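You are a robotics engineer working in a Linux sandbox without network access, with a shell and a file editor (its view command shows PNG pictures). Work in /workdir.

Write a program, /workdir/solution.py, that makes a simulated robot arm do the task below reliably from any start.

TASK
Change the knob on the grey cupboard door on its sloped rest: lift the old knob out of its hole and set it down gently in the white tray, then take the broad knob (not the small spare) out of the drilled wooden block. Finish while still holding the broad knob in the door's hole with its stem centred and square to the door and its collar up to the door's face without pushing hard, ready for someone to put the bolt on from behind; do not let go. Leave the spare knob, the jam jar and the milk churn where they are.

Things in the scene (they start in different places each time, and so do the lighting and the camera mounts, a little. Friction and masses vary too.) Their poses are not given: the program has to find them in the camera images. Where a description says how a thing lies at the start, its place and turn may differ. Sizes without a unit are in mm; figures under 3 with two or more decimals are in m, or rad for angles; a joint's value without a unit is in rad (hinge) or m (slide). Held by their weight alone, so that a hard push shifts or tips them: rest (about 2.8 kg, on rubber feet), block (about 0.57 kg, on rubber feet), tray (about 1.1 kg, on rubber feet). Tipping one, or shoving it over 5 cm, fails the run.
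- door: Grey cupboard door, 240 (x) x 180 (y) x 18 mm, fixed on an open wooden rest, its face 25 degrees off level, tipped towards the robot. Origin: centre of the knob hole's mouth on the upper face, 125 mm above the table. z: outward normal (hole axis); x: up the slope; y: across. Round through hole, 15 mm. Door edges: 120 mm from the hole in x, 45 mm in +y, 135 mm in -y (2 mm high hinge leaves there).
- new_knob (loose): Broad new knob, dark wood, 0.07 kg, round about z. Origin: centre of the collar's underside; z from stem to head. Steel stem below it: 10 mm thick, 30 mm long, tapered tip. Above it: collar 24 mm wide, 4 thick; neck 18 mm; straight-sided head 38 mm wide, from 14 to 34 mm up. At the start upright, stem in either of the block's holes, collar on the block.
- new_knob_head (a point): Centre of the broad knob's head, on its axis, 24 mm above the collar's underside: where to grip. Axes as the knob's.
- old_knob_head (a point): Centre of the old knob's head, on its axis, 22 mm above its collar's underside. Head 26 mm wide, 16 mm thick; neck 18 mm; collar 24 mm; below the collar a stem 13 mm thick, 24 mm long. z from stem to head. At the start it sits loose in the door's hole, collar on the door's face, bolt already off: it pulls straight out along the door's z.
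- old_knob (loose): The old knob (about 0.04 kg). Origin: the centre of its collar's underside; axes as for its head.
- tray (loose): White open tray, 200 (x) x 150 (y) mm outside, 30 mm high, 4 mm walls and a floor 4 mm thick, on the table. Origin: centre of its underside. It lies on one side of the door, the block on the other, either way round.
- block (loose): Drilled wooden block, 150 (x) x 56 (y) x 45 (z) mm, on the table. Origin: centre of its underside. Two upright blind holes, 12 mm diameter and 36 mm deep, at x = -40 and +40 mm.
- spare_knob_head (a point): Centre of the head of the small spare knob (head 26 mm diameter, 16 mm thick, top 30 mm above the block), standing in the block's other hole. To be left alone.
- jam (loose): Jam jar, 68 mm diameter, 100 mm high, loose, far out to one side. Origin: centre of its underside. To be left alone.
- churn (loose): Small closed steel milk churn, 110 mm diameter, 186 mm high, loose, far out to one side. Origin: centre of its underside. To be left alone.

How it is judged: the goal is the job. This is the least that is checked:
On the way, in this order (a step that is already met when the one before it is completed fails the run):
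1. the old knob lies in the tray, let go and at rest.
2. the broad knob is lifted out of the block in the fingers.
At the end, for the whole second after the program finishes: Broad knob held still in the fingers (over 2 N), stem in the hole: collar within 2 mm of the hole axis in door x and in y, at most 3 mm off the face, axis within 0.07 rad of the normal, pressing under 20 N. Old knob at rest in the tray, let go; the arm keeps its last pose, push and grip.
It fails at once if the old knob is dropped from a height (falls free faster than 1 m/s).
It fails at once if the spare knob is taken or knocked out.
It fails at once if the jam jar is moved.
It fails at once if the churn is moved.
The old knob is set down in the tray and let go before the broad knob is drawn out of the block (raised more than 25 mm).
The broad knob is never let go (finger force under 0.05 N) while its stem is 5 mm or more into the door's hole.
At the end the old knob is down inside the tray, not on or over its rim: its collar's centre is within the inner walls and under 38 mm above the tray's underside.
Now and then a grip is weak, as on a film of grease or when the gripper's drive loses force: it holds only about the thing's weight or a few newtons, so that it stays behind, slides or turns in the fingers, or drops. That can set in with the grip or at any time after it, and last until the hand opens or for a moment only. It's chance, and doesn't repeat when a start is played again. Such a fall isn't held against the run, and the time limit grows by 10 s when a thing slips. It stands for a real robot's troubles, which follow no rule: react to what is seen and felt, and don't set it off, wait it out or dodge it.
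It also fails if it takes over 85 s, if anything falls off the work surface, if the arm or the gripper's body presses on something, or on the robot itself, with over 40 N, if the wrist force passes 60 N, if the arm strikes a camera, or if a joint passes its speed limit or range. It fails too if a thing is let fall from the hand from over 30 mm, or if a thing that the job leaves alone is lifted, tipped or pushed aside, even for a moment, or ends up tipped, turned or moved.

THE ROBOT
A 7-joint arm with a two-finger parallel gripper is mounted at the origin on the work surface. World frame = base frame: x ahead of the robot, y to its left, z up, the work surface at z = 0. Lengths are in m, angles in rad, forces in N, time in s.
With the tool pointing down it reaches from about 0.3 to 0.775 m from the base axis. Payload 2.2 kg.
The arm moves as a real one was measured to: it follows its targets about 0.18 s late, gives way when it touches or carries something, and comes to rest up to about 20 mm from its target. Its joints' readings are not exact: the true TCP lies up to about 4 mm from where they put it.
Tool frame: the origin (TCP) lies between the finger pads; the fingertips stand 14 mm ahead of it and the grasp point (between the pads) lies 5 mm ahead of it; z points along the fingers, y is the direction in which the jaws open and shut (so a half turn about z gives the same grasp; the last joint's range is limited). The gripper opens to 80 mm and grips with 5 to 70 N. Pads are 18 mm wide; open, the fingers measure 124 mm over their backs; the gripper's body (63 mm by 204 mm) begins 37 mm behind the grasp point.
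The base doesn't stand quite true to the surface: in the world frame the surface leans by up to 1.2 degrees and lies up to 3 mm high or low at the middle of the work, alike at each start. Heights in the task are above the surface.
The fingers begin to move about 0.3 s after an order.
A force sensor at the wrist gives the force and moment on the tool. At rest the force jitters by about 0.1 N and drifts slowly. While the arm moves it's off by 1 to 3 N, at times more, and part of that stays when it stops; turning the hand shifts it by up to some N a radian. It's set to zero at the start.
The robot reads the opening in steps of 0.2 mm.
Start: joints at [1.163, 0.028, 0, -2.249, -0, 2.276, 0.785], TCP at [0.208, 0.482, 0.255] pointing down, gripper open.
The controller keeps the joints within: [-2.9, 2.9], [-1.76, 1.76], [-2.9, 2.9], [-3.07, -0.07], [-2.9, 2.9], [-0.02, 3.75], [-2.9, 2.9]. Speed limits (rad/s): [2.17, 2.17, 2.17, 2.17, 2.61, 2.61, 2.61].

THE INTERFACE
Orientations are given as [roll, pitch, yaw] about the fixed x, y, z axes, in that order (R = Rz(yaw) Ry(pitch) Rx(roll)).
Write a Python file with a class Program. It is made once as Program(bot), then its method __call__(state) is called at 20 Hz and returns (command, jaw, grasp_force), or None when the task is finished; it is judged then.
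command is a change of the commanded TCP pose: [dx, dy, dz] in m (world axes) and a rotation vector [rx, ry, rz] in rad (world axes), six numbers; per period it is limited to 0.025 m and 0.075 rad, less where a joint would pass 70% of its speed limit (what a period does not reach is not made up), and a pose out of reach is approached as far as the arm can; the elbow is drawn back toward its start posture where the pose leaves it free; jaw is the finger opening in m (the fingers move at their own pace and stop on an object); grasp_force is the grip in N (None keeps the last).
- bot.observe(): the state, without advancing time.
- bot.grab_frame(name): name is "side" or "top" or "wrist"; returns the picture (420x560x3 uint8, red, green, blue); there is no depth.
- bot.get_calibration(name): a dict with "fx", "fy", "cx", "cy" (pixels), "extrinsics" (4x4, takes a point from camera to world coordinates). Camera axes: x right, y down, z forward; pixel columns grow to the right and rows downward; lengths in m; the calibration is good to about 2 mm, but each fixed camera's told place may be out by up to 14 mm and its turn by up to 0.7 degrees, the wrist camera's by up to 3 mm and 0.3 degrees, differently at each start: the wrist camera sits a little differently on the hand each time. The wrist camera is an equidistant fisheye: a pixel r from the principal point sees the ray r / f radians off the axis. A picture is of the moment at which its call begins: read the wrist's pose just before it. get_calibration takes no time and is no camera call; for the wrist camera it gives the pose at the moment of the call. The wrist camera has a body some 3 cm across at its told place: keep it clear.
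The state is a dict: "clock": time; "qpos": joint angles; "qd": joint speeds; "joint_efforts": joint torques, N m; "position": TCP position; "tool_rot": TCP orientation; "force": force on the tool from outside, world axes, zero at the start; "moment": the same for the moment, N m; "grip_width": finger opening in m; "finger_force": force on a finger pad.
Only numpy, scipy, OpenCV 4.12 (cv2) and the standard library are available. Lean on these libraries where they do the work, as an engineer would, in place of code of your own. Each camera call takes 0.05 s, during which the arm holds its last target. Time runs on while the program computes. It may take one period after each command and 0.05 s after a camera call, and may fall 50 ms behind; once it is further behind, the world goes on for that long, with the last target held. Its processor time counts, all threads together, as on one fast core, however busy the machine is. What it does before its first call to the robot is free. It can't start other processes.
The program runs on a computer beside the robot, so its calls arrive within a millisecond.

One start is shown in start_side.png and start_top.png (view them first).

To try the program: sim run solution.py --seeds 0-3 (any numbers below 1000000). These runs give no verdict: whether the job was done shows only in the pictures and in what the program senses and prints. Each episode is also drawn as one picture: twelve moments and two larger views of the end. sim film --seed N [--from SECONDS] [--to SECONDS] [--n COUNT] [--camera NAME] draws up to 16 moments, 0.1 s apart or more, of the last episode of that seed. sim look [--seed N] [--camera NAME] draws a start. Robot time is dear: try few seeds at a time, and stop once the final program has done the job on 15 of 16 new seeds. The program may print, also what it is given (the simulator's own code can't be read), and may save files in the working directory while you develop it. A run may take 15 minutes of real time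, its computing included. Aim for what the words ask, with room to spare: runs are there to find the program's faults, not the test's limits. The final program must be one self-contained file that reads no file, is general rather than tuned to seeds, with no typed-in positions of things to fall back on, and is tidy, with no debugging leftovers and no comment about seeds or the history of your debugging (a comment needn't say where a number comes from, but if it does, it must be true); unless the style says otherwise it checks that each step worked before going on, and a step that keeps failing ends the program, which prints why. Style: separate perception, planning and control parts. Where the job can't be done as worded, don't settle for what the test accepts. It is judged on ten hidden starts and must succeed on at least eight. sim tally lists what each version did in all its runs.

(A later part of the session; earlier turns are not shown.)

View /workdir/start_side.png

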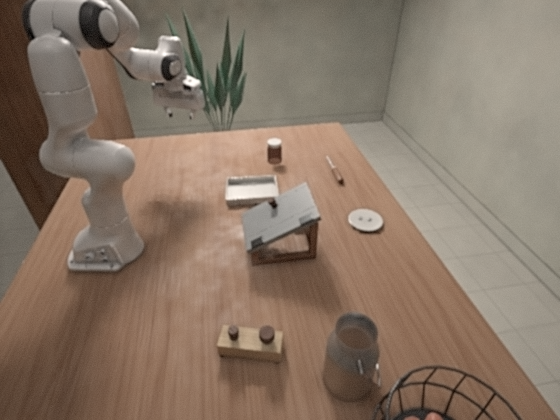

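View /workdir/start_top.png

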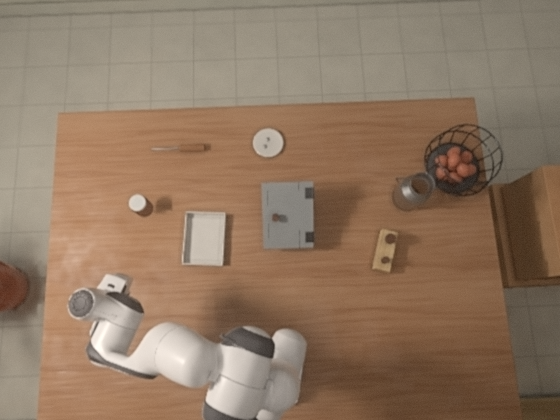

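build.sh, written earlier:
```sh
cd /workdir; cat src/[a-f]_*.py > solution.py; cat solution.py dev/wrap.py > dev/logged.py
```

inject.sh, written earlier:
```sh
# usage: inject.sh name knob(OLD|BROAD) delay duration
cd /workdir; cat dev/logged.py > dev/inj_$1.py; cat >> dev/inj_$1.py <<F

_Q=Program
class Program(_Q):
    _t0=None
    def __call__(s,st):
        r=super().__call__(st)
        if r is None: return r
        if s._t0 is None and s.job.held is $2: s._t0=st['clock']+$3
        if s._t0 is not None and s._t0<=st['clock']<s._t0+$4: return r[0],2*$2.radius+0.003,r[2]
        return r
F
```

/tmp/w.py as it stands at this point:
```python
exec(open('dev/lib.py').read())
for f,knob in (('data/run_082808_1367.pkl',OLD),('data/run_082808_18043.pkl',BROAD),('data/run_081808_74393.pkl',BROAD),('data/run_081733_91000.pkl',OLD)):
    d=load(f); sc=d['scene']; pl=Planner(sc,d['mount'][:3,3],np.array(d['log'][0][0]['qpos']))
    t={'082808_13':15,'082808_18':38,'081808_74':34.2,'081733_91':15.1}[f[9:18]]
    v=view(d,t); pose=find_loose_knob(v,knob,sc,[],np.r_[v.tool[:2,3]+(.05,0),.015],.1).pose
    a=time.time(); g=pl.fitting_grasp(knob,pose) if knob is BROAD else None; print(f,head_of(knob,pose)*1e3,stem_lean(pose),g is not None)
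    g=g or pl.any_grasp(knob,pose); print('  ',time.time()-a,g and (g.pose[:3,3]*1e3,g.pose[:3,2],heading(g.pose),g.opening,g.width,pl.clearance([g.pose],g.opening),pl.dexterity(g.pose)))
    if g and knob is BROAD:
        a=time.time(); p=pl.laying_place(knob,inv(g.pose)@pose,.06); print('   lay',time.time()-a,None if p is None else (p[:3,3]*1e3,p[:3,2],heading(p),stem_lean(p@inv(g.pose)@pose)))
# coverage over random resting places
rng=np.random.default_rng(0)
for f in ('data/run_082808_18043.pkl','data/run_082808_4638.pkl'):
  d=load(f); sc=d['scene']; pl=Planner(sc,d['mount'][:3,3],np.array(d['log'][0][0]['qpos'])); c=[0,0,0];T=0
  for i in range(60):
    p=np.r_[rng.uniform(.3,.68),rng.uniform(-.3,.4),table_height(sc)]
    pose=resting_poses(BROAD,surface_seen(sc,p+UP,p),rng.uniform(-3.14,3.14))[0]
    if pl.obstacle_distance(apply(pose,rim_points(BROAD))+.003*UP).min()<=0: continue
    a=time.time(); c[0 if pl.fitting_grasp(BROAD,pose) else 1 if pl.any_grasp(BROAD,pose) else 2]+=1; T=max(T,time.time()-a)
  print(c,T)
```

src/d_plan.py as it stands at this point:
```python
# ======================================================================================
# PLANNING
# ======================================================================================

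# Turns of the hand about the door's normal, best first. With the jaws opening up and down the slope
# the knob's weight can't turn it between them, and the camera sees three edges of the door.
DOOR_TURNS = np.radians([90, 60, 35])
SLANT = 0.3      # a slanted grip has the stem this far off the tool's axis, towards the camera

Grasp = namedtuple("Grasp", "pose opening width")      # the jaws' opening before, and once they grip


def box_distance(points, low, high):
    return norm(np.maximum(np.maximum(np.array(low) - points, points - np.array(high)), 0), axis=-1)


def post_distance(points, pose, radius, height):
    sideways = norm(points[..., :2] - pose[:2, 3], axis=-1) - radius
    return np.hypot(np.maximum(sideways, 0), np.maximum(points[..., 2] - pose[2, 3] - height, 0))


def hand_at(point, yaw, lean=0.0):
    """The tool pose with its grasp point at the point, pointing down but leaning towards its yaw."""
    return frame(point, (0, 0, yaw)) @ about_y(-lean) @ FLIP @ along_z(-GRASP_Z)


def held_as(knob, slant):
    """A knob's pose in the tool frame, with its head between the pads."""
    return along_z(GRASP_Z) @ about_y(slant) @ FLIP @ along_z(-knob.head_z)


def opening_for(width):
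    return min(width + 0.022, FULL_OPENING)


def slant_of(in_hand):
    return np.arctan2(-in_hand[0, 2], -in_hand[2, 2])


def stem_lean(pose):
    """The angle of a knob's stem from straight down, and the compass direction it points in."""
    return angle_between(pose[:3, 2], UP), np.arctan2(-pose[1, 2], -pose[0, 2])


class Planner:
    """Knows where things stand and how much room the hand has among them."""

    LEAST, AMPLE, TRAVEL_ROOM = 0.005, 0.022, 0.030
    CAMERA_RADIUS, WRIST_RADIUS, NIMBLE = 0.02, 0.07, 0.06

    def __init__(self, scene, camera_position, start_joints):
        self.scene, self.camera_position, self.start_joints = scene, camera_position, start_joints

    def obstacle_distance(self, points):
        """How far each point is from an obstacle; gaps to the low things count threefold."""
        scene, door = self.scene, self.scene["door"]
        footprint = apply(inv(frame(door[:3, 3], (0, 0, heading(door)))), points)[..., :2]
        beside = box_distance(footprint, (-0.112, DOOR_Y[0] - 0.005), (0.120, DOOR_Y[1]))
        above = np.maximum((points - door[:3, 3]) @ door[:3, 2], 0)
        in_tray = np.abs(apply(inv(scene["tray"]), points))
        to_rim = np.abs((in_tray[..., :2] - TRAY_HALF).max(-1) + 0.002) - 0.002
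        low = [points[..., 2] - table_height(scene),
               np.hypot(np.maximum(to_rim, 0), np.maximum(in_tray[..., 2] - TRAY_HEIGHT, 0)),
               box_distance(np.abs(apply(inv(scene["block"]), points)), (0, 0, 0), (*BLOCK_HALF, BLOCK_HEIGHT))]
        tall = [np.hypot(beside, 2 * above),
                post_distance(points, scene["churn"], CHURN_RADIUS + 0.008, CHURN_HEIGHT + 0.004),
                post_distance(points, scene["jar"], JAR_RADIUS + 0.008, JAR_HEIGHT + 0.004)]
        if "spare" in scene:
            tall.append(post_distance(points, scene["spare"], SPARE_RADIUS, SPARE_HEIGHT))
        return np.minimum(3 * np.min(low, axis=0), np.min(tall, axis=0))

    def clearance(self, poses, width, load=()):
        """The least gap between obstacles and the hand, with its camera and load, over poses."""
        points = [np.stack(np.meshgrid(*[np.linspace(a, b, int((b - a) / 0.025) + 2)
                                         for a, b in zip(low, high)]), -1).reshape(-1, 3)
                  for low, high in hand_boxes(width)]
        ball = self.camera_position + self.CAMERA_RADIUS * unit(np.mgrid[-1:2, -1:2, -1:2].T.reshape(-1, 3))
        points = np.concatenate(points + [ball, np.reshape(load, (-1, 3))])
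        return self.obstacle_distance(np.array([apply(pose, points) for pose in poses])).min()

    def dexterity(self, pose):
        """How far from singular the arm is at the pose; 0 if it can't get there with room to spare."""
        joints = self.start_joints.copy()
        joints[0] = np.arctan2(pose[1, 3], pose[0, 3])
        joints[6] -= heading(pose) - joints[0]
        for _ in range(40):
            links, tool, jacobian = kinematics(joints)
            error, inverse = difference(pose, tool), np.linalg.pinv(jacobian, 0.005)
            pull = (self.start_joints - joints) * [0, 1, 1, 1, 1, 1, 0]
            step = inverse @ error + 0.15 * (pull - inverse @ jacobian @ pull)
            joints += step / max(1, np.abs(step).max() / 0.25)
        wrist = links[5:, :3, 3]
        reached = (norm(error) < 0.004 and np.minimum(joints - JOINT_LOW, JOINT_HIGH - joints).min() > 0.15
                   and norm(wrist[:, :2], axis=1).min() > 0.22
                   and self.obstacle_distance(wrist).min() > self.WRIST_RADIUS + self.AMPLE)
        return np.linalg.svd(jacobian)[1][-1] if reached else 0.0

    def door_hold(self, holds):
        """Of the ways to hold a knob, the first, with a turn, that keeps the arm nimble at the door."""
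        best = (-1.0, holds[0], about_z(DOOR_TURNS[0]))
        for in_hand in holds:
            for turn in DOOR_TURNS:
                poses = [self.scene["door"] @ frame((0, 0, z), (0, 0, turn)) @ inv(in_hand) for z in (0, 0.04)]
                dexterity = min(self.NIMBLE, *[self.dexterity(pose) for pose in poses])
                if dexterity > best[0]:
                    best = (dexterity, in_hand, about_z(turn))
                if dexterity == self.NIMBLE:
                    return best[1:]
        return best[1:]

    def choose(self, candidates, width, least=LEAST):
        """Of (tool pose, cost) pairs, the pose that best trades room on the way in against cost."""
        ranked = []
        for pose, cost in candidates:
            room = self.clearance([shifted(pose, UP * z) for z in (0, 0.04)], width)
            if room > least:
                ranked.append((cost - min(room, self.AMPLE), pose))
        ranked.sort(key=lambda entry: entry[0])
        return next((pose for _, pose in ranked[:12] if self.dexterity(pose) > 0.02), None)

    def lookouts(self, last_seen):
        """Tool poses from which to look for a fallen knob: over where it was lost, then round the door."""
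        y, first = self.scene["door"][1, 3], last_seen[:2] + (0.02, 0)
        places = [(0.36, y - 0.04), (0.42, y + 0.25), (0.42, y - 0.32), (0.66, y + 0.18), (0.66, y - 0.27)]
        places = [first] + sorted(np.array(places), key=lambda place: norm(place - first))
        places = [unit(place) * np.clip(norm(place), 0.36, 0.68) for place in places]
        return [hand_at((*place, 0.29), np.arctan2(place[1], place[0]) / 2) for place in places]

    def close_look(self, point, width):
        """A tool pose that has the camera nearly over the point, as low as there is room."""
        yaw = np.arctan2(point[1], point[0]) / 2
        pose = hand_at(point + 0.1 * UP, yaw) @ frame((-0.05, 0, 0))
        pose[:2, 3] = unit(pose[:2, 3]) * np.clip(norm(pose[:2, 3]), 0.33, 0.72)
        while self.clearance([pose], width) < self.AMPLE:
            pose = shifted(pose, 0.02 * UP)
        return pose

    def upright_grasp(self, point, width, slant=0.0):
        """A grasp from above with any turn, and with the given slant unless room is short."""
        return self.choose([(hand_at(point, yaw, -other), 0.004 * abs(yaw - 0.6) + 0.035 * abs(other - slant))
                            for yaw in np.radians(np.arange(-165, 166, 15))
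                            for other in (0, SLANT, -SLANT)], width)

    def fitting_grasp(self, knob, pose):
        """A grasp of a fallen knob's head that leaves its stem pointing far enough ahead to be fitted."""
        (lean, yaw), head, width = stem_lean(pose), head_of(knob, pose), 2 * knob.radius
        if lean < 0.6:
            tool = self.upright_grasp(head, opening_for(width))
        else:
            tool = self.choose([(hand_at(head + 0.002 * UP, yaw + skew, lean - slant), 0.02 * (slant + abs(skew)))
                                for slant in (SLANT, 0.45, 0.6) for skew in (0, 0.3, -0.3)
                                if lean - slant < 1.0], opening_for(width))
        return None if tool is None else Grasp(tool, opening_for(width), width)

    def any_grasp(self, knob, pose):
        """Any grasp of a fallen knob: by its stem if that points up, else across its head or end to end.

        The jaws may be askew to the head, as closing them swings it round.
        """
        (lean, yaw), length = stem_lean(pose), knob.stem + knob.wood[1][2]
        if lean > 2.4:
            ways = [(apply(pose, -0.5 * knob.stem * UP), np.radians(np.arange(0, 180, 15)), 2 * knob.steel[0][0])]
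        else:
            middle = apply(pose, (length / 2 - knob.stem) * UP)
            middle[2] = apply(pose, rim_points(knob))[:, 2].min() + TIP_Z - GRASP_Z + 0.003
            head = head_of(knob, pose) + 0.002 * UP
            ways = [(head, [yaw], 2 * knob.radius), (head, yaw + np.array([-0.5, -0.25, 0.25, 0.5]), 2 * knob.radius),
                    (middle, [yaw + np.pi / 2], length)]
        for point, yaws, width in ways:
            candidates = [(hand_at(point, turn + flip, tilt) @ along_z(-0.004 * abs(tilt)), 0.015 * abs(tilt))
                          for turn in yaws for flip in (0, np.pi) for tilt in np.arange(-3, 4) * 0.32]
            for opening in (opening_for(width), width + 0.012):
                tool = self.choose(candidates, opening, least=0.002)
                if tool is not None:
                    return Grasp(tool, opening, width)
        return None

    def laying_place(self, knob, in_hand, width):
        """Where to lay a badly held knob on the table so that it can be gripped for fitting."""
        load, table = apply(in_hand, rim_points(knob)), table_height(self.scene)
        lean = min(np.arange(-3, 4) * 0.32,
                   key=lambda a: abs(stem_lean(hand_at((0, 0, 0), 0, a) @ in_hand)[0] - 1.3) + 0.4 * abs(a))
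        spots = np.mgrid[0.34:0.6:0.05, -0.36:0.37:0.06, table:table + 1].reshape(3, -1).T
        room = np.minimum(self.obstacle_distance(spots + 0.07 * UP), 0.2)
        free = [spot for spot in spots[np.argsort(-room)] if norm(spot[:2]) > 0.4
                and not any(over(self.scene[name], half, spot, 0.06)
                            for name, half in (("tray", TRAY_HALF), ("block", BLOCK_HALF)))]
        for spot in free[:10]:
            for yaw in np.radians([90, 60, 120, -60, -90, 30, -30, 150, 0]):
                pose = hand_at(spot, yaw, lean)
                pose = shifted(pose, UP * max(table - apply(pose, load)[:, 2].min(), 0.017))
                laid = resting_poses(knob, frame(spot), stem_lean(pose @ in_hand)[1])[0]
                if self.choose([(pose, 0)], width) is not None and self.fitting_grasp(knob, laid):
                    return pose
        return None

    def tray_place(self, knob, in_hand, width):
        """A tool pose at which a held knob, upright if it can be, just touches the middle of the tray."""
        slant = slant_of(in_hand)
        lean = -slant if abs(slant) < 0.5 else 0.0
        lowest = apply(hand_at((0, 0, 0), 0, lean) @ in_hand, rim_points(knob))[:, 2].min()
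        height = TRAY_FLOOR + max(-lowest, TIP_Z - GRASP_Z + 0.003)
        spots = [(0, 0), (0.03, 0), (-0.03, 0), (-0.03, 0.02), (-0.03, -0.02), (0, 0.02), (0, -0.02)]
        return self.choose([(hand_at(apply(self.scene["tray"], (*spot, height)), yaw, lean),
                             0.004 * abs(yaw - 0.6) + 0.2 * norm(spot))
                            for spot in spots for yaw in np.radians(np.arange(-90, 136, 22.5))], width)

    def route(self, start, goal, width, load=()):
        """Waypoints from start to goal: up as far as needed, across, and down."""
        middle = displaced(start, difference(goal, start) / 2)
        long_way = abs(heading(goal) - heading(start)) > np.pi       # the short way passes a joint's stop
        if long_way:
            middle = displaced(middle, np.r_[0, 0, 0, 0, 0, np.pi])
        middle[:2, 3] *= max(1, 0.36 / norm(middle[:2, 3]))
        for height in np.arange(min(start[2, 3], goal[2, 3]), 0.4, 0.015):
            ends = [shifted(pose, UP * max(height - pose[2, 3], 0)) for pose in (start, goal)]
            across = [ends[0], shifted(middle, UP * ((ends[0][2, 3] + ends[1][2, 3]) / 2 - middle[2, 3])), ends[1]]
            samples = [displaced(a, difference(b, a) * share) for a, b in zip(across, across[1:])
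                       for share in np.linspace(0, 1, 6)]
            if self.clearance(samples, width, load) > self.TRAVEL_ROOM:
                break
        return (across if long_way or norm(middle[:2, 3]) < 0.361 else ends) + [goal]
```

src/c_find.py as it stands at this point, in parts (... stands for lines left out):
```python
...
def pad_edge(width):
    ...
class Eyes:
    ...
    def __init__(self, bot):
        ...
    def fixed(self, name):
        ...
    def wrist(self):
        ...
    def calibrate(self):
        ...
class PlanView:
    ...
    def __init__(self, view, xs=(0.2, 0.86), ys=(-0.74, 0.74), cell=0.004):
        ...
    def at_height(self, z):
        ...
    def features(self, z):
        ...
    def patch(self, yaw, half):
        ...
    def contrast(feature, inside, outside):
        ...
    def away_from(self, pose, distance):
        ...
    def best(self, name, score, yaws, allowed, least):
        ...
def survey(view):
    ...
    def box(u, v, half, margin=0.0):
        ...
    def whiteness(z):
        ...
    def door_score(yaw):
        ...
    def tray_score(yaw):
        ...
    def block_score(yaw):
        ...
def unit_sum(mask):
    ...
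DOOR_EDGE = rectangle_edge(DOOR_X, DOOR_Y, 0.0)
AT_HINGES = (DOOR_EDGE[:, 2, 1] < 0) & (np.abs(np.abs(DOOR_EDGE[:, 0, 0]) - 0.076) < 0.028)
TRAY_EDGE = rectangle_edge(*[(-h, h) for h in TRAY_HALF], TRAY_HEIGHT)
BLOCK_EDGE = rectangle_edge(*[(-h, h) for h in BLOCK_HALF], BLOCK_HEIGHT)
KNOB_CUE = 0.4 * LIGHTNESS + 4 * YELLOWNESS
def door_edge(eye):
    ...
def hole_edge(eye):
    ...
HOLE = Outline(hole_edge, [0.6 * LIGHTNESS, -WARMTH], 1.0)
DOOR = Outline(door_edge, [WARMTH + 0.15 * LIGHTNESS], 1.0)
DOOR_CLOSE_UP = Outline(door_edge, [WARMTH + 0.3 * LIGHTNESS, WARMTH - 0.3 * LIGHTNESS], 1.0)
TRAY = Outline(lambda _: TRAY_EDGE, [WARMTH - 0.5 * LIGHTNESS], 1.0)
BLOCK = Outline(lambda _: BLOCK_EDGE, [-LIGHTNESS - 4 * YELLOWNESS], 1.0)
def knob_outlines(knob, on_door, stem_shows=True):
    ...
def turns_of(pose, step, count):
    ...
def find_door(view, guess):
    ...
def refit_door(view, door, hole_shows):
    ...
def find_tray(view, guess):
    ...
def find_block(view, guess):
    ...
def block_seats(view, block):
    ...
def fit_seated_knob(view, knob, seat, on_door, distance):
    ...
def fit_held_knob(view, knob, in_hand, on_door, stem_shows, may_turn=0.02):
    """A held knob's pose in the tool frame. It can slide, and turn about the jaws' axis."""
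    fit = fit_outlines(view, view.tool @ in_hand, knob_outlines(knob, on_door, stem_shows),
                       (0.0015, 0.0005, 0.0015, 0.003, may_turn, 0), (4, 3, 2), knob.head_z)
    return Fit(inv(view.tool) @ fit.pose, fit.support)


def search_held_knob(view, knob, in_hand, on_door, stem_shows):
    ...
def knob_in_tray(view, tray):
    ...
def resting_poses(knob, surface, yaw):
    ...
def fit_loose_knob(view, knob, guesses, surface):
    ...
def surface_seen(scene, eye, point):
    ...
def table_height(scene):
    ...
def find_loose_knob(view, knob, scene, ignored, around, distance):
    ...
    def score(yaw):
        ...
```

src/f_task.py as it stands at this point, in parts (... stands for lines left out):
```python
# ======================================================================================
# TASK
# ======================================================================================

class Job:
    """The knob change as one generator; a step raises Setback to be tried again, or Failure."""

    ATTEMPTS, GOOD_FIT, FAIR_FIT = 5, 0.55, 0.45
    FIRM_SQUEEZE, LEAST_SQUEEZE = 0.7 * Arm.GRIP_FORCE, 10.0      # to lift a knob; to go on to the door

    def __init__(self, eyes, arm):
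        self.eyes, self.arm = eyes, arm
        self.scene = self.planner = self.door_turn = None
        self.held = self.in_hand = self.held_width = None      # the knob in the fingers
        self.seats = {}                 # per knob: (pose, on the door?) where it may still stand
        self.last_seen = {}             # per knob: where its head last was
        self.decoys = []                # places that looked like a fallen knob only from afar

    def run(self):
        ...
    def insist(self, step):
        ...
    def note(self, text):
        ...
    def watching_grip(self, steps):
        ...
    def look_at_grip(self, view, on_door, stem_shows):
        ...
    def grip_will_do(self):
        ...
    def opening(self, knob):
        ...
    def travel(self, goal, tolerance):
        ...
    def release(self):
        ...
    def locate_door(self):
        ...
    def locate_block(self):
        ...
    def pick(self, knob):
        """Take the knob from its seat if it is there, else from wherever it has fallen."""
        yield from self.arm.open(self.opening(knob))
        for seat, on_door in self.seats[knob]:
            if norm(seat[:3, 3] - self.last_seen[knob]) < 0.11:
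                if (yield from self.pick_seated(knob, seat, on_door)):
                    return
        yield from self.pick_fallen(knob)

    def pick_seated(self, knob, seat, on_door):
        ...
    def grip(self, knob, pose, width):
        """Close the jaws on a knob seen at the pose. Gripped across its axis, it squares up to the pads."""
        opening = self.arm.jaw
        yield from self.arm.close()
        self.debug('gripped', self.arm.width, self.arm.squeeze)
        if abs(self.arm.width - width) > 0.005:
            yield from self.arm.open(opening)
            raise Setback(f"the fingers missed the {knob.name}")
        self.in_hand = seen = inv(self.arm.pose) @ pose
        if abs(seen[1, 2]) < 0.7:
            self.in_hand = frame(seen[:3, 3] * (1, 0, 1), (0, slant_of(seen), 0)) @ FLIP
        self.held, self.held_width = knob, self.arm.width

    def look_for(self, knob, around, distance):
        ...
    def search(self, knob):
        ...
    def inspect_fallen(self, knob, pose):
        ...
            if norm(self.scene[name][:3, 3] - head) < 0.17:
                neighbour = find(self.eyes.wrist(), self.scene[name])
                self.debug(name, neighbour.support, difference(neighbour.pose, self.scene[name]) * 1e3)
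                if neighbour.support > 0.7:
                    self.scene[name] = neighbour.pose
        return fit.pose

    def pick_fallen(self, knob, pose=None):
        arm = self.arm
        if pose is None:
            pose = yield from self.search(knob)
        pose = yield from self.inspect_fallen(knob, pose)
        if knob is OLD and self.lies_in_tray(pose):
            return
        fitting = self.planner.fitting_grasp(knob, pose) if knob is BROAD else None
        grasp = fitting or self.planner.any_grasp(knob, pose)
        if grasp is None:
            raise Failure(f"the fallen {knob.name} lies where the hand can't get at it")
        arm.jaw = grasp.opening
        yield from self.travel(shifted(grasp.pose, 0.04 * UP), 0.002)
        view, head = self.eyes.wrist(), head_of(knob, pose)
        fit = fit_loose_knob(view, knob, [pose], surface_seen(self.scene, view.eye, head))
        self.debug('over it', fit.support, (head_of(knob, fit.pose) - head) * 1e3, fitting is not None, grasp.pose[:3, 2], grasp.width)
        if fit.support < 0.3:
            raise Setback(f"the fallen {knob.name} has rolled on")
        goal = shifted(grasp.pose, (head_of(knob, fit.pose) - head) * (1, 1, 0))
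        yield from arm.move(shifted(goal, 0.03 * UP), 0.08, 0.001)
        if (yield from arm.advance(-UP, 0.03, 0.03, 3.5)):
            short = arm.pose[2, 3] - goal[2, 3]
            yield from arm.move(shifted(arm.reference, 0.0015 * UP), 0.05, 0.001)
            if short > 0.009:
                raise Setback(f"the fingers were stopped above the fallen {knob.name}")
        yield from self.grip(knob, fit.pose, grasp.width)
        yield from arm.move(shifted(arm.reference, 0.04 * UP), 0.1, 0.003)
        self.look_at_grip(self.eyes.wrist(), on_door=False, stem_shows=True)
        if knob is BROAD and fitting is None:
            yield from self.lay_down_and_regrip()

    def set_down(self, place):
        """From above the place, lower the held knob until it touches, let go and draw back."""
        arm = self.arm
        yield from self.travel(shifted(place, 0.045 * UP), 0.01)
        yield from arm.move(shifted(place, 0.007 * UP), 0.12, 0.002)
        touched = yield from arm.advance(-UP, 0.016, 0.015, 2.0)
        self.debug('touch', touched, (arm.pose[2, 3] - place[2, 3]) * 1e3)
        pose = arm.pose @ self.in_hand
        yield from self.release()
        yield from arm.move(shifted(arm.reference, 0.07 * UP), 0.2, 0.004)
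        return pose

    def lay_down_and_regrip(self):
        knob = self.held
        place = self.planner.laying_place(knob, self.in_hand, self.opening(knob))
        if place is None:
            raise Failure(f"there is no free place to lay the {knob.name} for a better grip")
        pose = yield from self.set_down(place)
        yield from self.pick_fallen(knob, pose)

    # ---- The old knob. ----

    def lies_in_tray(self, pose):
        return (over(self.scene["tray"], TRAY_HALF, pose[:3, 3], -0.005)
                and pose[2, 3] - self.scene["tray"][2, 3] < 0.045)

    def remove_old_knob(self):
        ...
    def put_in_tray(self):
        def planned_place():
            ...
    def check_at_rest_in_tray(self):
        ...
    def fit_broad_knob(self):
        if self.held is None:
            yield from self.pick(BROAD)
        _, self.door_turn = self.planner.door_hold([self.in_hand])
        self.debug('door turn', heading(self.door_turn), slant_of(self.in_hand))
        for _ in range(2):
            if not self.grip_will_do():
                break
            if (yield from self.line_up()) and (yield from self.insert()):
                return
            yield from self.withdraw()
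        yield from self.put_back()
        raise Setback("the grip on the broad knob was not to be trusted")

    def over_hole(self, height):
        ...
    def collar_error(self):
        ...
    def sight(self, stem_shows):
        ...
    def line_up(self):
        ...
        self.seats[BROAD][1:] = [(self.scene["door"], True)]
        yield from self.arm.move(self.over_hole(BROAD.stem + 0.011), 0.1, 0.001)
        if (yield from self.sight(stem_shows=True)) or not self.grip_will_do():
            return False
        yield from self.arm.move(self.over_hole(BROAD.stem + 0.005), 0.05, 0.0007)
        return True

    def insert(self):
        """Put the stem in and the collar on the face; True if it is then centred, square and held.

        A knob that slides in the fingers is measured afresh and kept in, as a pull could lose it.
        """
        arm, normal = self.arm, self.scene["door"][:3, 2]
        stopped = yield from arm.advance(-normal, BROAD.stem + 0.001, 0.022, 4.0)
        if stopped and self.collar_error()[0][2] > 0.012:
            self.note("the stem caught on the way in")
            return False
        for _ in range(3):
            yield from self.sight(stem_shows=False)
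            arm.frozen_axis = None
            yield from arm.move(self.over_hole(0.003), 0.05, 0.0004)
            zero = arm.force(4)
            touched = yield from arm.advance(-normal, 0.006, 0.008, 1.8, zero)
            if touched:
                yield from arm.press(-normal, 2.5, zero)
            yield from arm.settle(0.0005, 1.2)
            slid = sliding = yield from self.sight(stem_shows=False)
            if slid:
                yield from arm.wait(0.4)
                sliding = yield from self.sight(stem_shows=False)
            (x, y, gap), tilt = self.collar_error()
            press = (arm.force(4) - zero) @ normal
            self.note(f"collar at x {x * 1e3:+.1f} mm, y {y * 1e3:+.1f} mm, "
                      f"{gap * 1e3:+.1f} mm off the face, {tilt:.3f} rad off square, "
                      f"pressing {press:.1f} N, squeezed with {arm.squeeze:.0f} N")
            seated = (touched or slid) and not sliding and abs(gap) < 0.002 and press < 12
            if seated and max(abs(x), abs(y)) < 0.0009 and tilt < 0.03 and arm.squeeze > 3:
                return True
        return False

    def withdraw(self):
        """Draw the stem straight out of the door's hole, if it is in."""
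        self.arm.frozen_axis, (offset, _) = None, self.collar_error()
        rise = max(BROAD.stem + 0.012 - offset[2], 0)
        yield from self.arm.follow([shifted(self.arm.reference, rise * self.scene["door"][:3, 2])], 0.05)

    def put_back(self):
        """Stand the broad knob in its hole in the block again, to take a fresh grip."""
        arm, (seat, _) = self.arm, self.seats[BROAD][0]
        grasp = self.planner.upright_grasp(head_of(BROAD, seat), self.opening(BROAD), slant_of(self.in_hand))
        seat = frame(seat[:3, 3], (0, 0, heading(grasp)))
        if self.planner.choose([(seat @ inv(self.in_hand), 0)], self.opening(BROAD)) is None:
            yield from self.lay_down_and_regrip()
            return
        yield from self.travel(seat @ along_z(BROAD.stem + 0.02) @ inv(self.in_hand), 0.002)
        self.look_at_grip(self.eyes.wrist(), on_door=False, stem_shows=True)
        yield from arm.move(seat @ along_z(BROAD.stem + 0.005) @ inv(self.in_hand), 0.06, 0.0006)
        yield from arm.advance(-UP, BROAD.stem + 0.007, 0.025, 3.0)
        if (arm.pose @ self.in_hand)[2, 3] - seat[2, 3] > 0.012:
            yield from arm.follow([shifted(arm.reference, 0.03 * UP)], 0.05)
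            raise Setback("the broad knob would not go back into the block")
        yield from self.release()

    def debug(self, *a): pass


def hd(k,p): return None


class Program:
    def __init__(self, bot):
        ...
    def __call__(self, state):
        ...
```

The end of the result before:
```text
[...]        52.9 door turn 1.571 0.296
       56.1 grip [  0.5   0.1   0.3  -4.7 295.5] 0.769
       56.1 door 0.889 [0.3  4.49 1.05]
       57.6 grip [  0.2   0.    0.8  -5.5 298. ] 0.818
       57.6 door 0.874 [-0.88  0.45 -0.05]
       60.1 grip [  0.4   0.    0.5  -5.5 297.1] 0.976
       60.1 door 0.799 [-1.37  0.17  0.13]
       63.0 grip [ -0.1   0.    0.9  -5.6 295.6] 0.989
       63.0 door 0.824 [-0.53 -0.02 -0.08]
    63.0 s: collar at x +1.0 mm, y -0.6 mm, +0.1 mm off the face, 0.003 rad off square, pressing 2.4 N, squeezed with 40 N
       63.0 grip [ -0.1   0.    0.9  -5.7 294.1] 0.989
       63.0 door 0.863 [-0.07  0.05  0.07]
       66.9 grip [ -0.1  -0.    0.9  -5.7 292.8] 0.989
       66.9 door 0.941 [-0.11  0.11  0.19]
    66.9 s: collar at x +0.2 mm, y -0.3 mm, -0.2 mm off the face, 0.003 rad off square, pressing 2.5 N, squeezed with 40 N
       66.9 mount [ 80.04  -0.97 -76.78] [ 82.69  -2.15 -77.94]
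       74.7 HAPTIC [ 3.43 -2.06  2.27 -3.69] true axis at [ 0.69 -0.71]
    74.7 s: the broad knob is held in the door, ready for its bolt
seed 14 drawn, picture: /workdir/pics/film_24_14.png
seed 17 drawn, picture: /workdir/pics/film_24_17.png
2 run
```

```bash
cd /workdir && cat > /tmp/w.py <<'E'
exec(open('dev/lib.py').read())
d=load('data/run_083202_3417.pkl'); e=load('data/run_083202_69423.pkl')
cv2.imwrite('ma.png',np.vstack([np.hstack([draw(view(d,t),k=1) for t in (48.8,52.8,57.5)]),np.hstack([draw(view(e,t),k=1) for t in (17.4,21.2,28.7)])]))
E
python3 /tmp/w.py; sim tally | tail -8
```

View /workdir/ma.png

```text
version 9, dev/inj_b.py: 1 runs, on seeds 14; peak wrist force 3 N, highest fall 88 mm, largest shift of a thing to be left alone 0 mm
version 10, dev/inj_a.py: 1 runs, on seeds 13; peak wrist force 1 N, highest fall 100 mm, largest shift of a thing to be left alone 0 mm
version 11, dev/inj_b.py: 1 runs, on seeds 14; peak wrist force 3 N, highest fall 87 mm, largest shift of a thing to be left alone 0 mm
version 12, dev/logged_h.py: 1 runs, on seeds 11; peak wrist force 4 N, highest fall 0 mm, largest shift of a thing to be left alone 0 mm
version 13, dev/inj_w.py: 1 runs, on seeds 15; peak wrist force 3 N, highest fall 0 mm, largest shift of a thing to be left alone 0 mm
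version 14, dev/inj_a.py: 2 runs, on seeds 13,16; peak wrist force 4 N, highest fall 123 mm, largest shift of a thing to be left alone 0 mm
version 15, dev/inj_b.py: 2 runs, on seeds 14,17; peak wrist force 4 N, highest fall 62 mm, largest shift of a thing to be left alone 1 mm
The program as it stands hasn't run.
```

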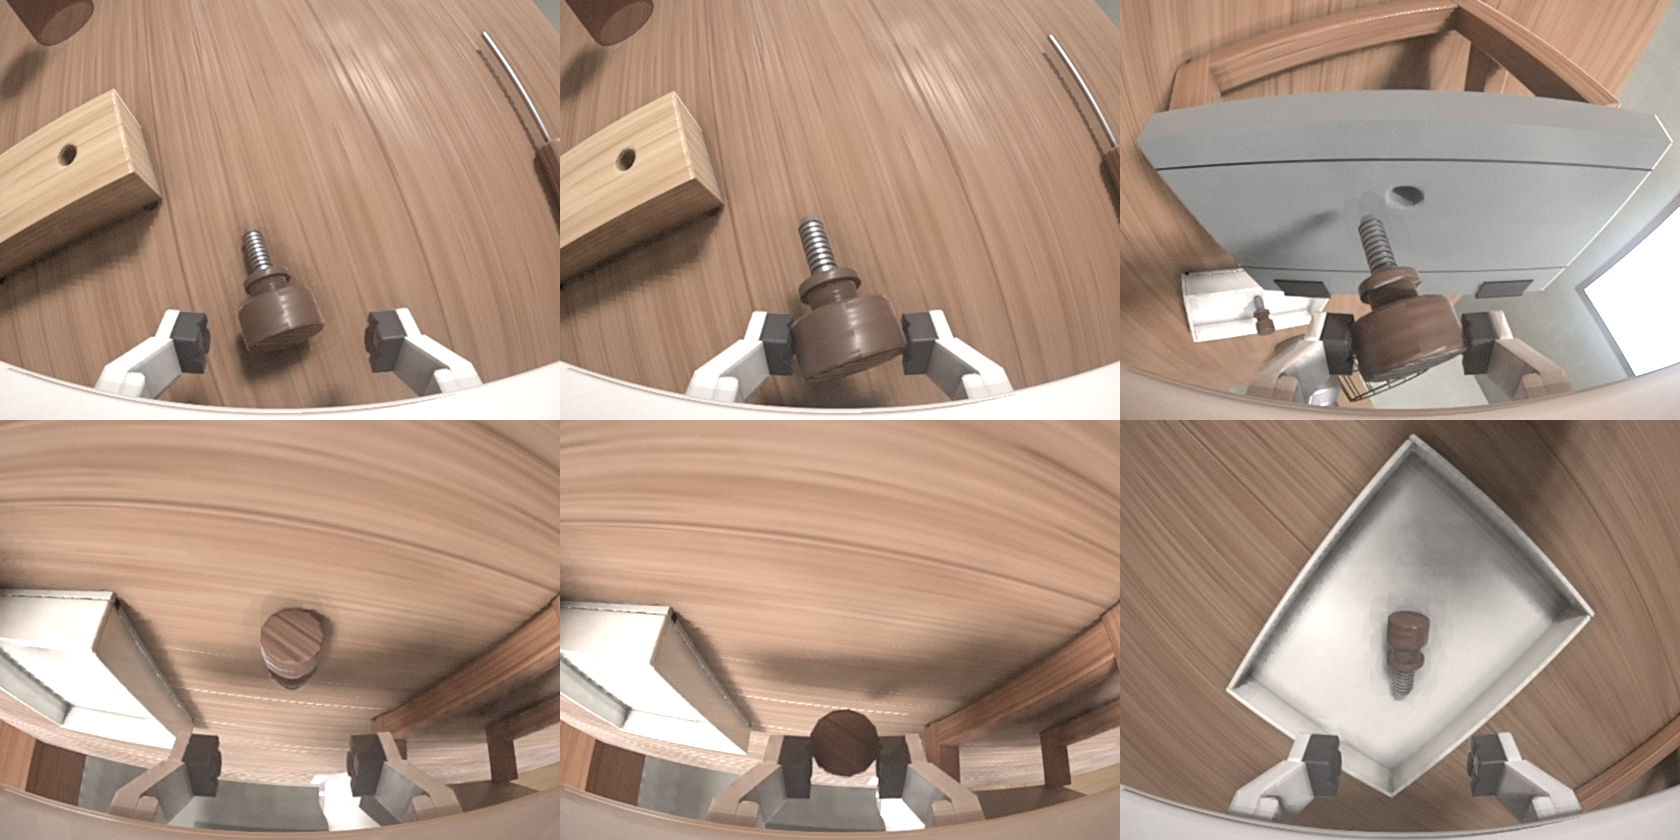

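```bash
cd /workdir && python3 - <<'E'
def sub(a,b,new,s): 
    i=s.index(a); j=s.index(b,i) if b else len(s); return s[:i]+new+s[j:]
def rep(s,a,b):
    assert a in s,a
    return s.replace(a,b)
s=open('src/d_plan.py').read()
s=sub('    def fitting_grasp','    def any_grasp','''    def fitting_grasp(self, knob, pose, slants=(SLANT, 0.42, 0.55)):
        """A grasp square across a fallen knob's head, with its stem ahead far enough to be fitted."""
        (lean, yaw), head, width = stem_lean(pose), head_of(knob, pose), 2 * knob.radius
        if lean < 0.6:
            tool = self.upright_grasp(head, opening_for(width))
        else:
            tool = self.choose([(hand_at(head + 0.002 * UP, yaw, lean - slant), 0.05 * slant)
                                for slant in slants if lean - slant < 1.0], opening_for(width))
        return None if tool is None else Grasp(tool, opening_for(width), width)

''',s)
s=rep(s,'''else across its head or end to end.

        The jaws may be askew to the head, as closing them swings it round.
        """''','''else across its head or end to end."""''')
s=sub('        for spot in free[:10]:','    def tray_place','''        for spot in free[:12]:
            for yaw in np.radians([90, 60, 120, -60, -90, 30, -30, 150, 0]):
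                pose = hand_at(spot, yaw, lean)
                pose = shifted(pose, UP * max(table - apply(pose, load)[:, 2].min(), 0.017))
                laid = [resting_poses(knob, frame(spot), stem_lean(pose @ in_hand)[1] + roll)[0]
                        for roll in (-0.25, 0.25)]
                if (self.choose([(pose, 0)], width) is not None
                        and all(self.fitting_grasp(knob, option, [SLANT]) for option in laid)):
                    return pose
        return None

''',s)
open('src/d_plan.py','w').write(s)

s=open('src/c_find.py').read()
s=rep(s,'''in the tool frame. It can slide, and turn about the jaws' axis."""''','''in the tool frame. It slides and turns most easily along the pads."""''')
s=rep(s,"(0.0015, 0.0005, 0.0015, 0.003, may_turn, 0)","(0.0015, 0.0005, 0.0015, 0.6 * may_turn, may_turn, 0)")
open('src/c_find.py','w').write(s)

s=open('src/f_task.py').read()
s=rep(s,"ATTEMPTS, GOOD_FIT, FAIR_FIT = 5,","ATTEMPTS, GOOD_FIT, FAIR_FIT = 6,")
s=rep(s,'''        self.decoys = []''','''        self.laid = None                # the pose of a knob just laid down for a better grip
        self.decoys = []''')
s=rep(s,'''Gripped across its axis, it squares up to the pads."""''','''If nearly square to the pads, it squares up."""''')
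s=rep(s,"if abs(seen[1, 2]) < 0.7:","if abs(seen[1, 2]) < 0.08:")
s=rep(s,'''        for seat, on_door in self.seats[knob]:
            if norm(seat[:3, 3] - self.last_seen[knob]) < 0.11:
                if (yield from self.pick_seated(knob, seat, on_door)):
                    return
        yield from self.pick_fallen(knob)
''','''        pose, self.laid = self.laid, None
        if pose is None:
            for seat, on_door in self.seats[knob]:
                if norm(seat[:3, 3] - self.last_seen[knob]) < 0.11:
                    if (yield from self.pick_seated(knob, seat, on_door)):
                        return
            pose = yield from self.search(knob)
        yield from self.pick_fallen(knob, pose)
''')
s=rep(s,'''    def pick_fallen(self, knob, pose=None):
        arm = self.arm
        if pose is None:
            pose = yield from self.search(knob)
''','''    def pick_fallen(self, knob, pose):
        """Pick up a knob that lies roughly at the pose, unless it is the old one in the tray."""
        arm = self.arm
''')
s=rep(s,'''        goal = shifted(grasp.pose, (head_of(knob, fit.pose) - head) * (1, 1, 0))
''','''        swing = np.cross(pose[:3, 2], fit.pose[:3, 2]) * UP
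        goal = displaced(grasp.pose, np.r_[(head_of(knob, fit.pose) - head) * (1, 1, 0), swing])
''')
s=rep(s,'''        if knob is BROAD and fitting is None:
            yield from self.lay_down_and_regrip()
''','''        if knob is BROAD and (fitting is None or abs(self.held_width - grasp.width) > 0.0015):
            yield from self.lay_down()
            raise Setback("the broad knob could not be gripped squarely where it lay")
''')
s=sub('    def set_down','    # ---- The old knob','''    def set_down(self, place):
        """From above the place, lower the held knob until it touches, let go and draw back."""
        arm = self.arm
        yield from self.travel(shifted(place, 0.045 * UP), 0.01)
        yield from arm.move(shifted(place, 0.007 * UP), 0.12, 0.002)
        touched = yield from arm.advance(-UP, 0.03, 0.015, 2.0)
        self.debug('touch', touched, (arm.pose[2, 3] - place[2, 3]) * 1e3)
        if not touched:
            raise Setback(f"nothing was felt under the {self.held.name}")
        pose = arm.pose @ self.in_hand
        yield from self.release()
        yield from arm.move(shifted(arm.reference, 0.07 * UP), 0.2, 0.004)
        return pose

    def lay_down(self):
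        """Lay the held knob on the table, where it can be gripped afresh."""
        place = self.planner.laying_place(self.held, self.in_hand, self.opening(self.held))
        if place is None:
            raise Failure(f"there is no free place to lay the {self.held.name} for a better grip")
        self.laid = yield from self.set_down(place)

''',s)
s=sub('    def put_back','    def debug','''    def put_back(self):
        """Stand the broad knob in its hole in the block again; False if that can't be done."""
        arm, (seat, _), opening = self.arm, self.seats[BROAD][0], self.opening(BROAD)
        grasp = self.planner.upright_grasp(head_of(BROAD, seat), opening, slant_of(self.in_hand))
        if grasp is None:
            return False
        seat = frame(seat[:3, 3], (0, 0, heading(grasp)))
        if self.planner.choose([(seat @ inv(self.in_hand), 0)], opening) is None:
            return False
        yield from self.travel(seat @ along_z(BROAD.stem + 0.02) @ inv(self.in_hand), 0.002)
        self.look_at_grip(self.eyes.wrist(), on_door=False, stem_shows=True)
        yield from arm.move(seat @ along_z(BROAD.stem + 0.005) @ inv(self.in_hand), 0.06, 0.0006)
        yield from arm.advance(-UP, BROAD.stem + 0.007, 0.025, 3.0)
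        if (arm.pose @ self.in_hand)[2, 3] - seat[2, 3] > 0.012:
            yield from arm.follow([shifted(arm.reference, 0.03 * UP)], 0.05)
            return False
        yield from self.release()
        return True

''',s)
s=rep(s,'''        yield from self.put_back()
''','''        if not (yield from self.put_back()):
            yield from self.lay_down()
''')
s=sub('    def insert(self)','    def withdraw','''    def insert(self):
        """Put the stem in and the collar on the face; True if it is then centred, square and held.

        A knob that slides in the fingers is measured afresh and kept in, as a pull could lose it.
        """
        arm, normal = self.arm, self.scene["door"][:3, 2]
        stopped = yield from arm.advance(-normal, BROAD.stem + 0.002, 0.022, 4.0)
        if stopped and self.collar_error()[0][2] > 0.012:
            self.note("the stem caught on the way in")
            return False
        for tolerance in (0.0007, 0.0009, 0.0012):
            yield from self.centre_collar()
            zero = arm.force(4)
            touched = yield from arm.advance(-normal, 0.006, 0.008, 1.8, zero)
            if touched:
                yield from arm.press(-normal, 2.5, zero)
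            yield from arm.settle(0.0005, 1.2)
            slid = sliding = yield from self.sight(stem_shows=False)
            if slid:
                yield from arm.wait(0.4)
                sliding = yield from self.sight(stem_shows=False)
            (x, y, gap), tilt = self.collar_error()
            press = (arm.force(4) - zero) @ normal
            self.note(f"collar at x {x * 1e3:+.1f} mm, y {y * 1e3:+.1f} mm, "
                      f"{gap * 1e3:+.1f} mm off the face, {tilt:.3f} rad off square, "
                      f"pressing {press:.1f} N, squeezed with {arm.squeeze:.0f} N")
            seated = (touched or slid) and not sliding and abs(gap) < 0.002 and press < 12
            if seated and max(abs(x), abs(y)) < tolerance and tilt < 0.03 and arm.squeeze > 3:
                return True
        return False

    def centre_collar(self):
        """Look and correct in turn until the collar hovers just off the face, on the hole's axis."""
        self.arm.frozen_axis = None
        yield from self.sight(stem_shows=False)
        for _ in range(3):
            yield from self.arm.move(self.over_hole(0.0025), 0.05, 0.0003)
            yield from self.sight(stem_shows=False)
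            if np.abs(self.collar_error()[0][:2]).max() < 0.0004:
                return

''',s)
open('src/f_task.py','w').write(s)
E
sh build.sh; sh dev/inject.sh b BROAD 2.3 0.4;  sh dev/inject.sh c BROAD 3.3 0.4
cat dev/logged_h.py > dev/inj_w.py; cat >> dev/inj_w.py <<'F'

_Q=Program
class Program(_Q):
    _on=False
    def __call__(s,st):
        r=super().__call__(st)
        if r is None: return r
        if s.job.held is BROAD and s.job.door_turn is not None and norm(s.job.collar_error()[0])<.02: s._on=True
        return (r[0],r[1],5.0) if s._on else r
F
(sim run dev/inj_b.py --seeds 14 > /tmp/b.txt 2>&1 & sim run dev/inj_c.py --seeds 18 > /tmp/c.txt 2>&1 & sim run dev/inj_w.py --seeds 19 > /tmp/w.txt 2>&1 & wait); tail -n 200 /tmp/b.txt /tmp/c.txt /tmp/w.txt | awk '!($1+0>0 && $1+0<22)'
```

```text
==> /tmp/b.txt <==
seed 14: ran (83.83 s, 8.28 s of it while the program computed)
  peaks (forces smoothed over 0.04 s; joint_speed as a share of its limit): {'wrist_N': 3.98, 'joint_speed': 0.71}
  printed:
    /workdir/data/run_083434_15398.pkl
       23.0 at grasp 0.735 [-0.18 -0.96 29.4 ]
       23.4 at grasp 0.709 [-0.17 -0.38 28.81]
       24.2 gripped 0.037 39.939
       24.2 grip [-0.1  0.1 -0.6 -0.1  0.1] 0.878
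       24.7 grip [ 0.   0.1 -0.7 -0.3  0.1] 0.892
       25.9 grip [ 0.2  0.1 -0.8 -4.1 -1.6] 0.802
       25.9 door turn 1.571 -0.002
    27.3 s: the broad knob slipped out of the fingers; trying again
       30.3 look for 0.714 (array([576.44, 120.88,   7.63]), array([3.11, 2.68]))
       32.2 look for 0.596 (array([575.01, 126.36,   8.91]), array([3.07, 2.84]))
       32.3 look for 0.61 (array([575.21, 126.21,   9.78]), array([3.09, 2.82]))
       36.3 over it 0.114 [ -9.07 -14.57   0.08] False [ 0.21 -0.79 -0.57] 0.01
    36.3 s: the fallen broad knob has rolled on; trying again
       39.7 look for 0.66 (array([573.47, 122.49,   6.4 ]), array([ 3.12, -0.2 ]))
       41.5 look for 0.186 (array([574.56, 117.95,  19.87]), array([1.25, 1.53]))
    41.5 s: the fallen broad knob is not where it seemed; trying again
       43.1 look for 0.189 (array([423.33, 358.44,  17.74]), array([1.25, 1.03]))
       44.9 look for 0.321 (array([548.81,  74.02,  18.16]), array([1.26, 1.2 ]))
       47.1 look for 0.464 (array([560.4 , 105.17,  17.63]), array([ 1.26, -0.89]))
       49.6 look for 0.0 None
    49.6 s: the fallen broad knob is not where it seemed; trying again
       51.1 look for 0.178 (array([423.42, 358.23,  17.75]), array([1.25, 1.05]))
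       52.9 look for 0.159 (array([444.5 , 364.51,   7.22]), array([ 3.13, -2.49]))
       55.1 look for 0.178 (array([459.45, 604.  ,  17.6 ]), array([ 1.25, -1.76]))
       57.7 look for 0.185 (array([434.38,  -0.48,   7.73]), array([ 3.13, -2.33]))
       60.3 look for 0.231 (array([674.54, -59.68,  51.58]), array([ 0.04, -0.93]))
       62.8 look for 0.321 (array([669.77, -58.47,  17.71]), array([1.25, 2.78]))
       65.3 look for 0.297 (array([665.63, -44.74,   8.12]), array([3.1 , 1.69]))
    65.3 s: the fallen broad knob is not where it seemed; trying again
       67.7 look for 0.201 (array([442.46, 361.33,  17.91]), array([1.27, 2.93]))
       69.5 look for 0.206 (array([532.57, 374.23,   6.27]), array([3.12, 0.28]))
       72.0 look for 0.2 (array([457.88, 603.18,  18.14]), array([ 1.25, -1.64]))
       74.6 look for 0.15 (array([432.06,  11.07,   7.79]), array([ 3.13, -2.73]))
       77.2 look for 0.264 (array([498.23, -75.39,   7.1 ]), array([ 3.11, -2.51]))
       79.7 look for 0.246 (array([ 508.46, -521.95,   18.93]), array([ 1.26, -0.83]))
       82.3 look for 0.106 (array([ 548.93, -106.08,   18.96]), array([1.26, 0.46]))
    82.3 s: the fallen broad knob is not where it seemed; trying again
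    82.3 s: stopped, because fit broad knob keeps failing: the fallen broad knob is not where it seemed
seed 14 drawn, picture: /workdir/pics/film_26_14.png

==> /tmp/c.txt <==
seed 18: ran (73.99 s, 1.29 s of it while the program computed)
  peaks (forces smoothed over 0.04 s; joint_speed as a share of its limit): {'wrist_N': 3.91, 'joint_speed': 0.72}
  printed:
    /workdir/data/run_083435_46224.pkl
       23.2 at grasp 0.872 [-0.07 -0.56 29.29]
       24.0 gripped 0.037 39.977
       24.0 grip [-0.2 -0.  -0.5 -0.2 -1.7] 1.0
       24.5 grip [-0.4 -0.1 -0.3 -0.5 -2.4] 1.0
       25.7 grip [ 0.1 -0.1 -0.6 -5.2 -8.8] 0.944
       25.7 door turn 1.571 -0.009
    28.2 s: the broad knob slipped out of the fingers; trying again
       30.9 look for 0.687 (array([380.67,   7.7 ,  17.24]), array([ 1.27, -0.3 ]))
       33.5 look for 0.541 (array([379.11,   5.61,  18.27]), array([ 1.27, -0.31]))
       35.0 over it 0.548 [ 0.56  2.62 -0.83] False [-0. -0. -1.] 0.038
       37.9 gripped 0.037 39.996
       38.9 grip [   0.7   -0.1    2.4    1.3 1575.2] 0.908
       43.2 touch True 2.088
    44.7 s: the broad knob could not be gripped squarely where it lay; trying again
       47.0 look for 0.889 (array([ 340.87, -244.3 ,   19.9 ]), array([1.24, 1.57]))
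       47.2 look for 0.863 (array([ 340.94, -244.37,   20.01]), array([1.23, 1.58]))
       50.7 over it 0.786 [-5.7   1.09  0.23] True [-0.01  0.8  -0.6 ] 0.038
       53.5 gripped 0.037 39.99
       54.5 grip [ -0.8  -0.2   1.   -1.3 279.9] 0.815
       54.5 door turn 1.571 0.28
       57.6 grip [ -0.7  -0.2   1.   -2.6 282. ] 0.984
       57.6 door 0.894 [0.36 3.78 0.38]
       59.0 grip [ -0.6  -0.2   0.9  -4.5 287.3] 0.976
       59.0 door 0.87 [-0.89  0.32  0.56]
       61.5 grip [ -0.6  -0.2   1.   -4.3 286.3] 1.0
       61.5 door 0.765 [-1.82  0.4   0.18]
       62.4 grip [ -0.8  -0.3   1.1  -4.2 285.2] 0.966
       62.4 door 0.754 [-0.2   0.05  0.04]
       62.7 grip [ -0.8  -0.2   1.1  -4.  284.1] 0.977
       62.7 door 0.761 [-0.05  0.    0.05]
       64.8 grip [ -0.9  -0.3   1.2  -3.8 283. ] 0.955
       64.8 door 0.782 [-0.25  0.06  0.02]
    64.8 s: collar at x +0.6 mm, y -0.3 mm, +0.2 mm off the face, 0.005 rad off square, pressing 2.6 N, squeezed with 40 N
       64.8 mount [ 83.34  -2.2  -76.18] [ 82.68  -2.15 -77.94]
       72.7 HAPTIC [ 3.81 -1.72  2.66 -3.21] true axis at [ 1.04 -0.28]
    72.7 s: the broad knob is held in the door, ready for its bolt
seed 18 drawn, picture: /workdir/pics/film_25_18.png

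==> /tmp/w.txt <==
seed 19: ran (47.14 s, 0.24 s of it while the program computed)
  peaks (forces smoothed over 0.04 s; joint_speed as a share of its limit): {'wrist_N': 2.8, 'joint_speed': 0.63}
  printed:
    /workdir/data/run_083435_27502.pkl
       23.2 at grasp 0.812 [-0.75 -0.8  29.38]
       24.0 gripped 0.037 39.978
       24.0 grip [-0.7  0.2 -0.6 -0.1 -1.2] 0.959
       24.5 grip [-0.6  0.2 -0.7 -0.1 -1.4] 0.932
       25.7 grip [-0.8  0.1 -0.7 -3.7  7.8] 0.883
       25.7 door turn 1.571 0.008
       27.7 grip [-0.9 -0.  -0.8 -8.4  7.1] 1.0
       27.7 door 0.911 [-3.1   3.24 -0.08]
       29.0 grip [-1.2 -0.1 -0.2 -8.8  7.4] 0.944
       29.0 door 0.969 [-0.92 -0.13  0.46]
       31.5 grip [-1.7 -0.1  0.5 -8.8  6.4] 0.986
       31.5 door 1.0 [-1.1  -0.11  0.54]
       33.0 grip [-1.8 -0.1  0.6 -8.8  5.3] 1.0
       33.0 door 1.0 [-0.15 -0.    0.05]
       34.1 grip [-1.8 -0.1  0.6 -8.8  4.4] 0.987
       34.1 door 1.0 [0.02 0.01 0.01]
       36.3 grip [-1.6 -0.1  0.5 -8.7  3.5] 1.0
       36.3 door 1.0 [-0.2   0.02 -0.02]
    36.3 s: collar at x +0.6 mm, y +0.1 mm, -0.3 mm off the face, 0.002 rad off square, pressing 2.3 N, squeezed with 5 N
       36.3 mount [ 82.73  -0.04 -78.07] [ 82.68  -2.15 -77.93]
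       45.8 HAPTIC [  3.28  -2.2   11.29 -11.62] true axis at [ 0.54 -0.17]
    45.8 s: the broad knob is held in the door, ready for its bolt
seed 19 drawn, picture: /workdir/pics/film_27_19.png
```

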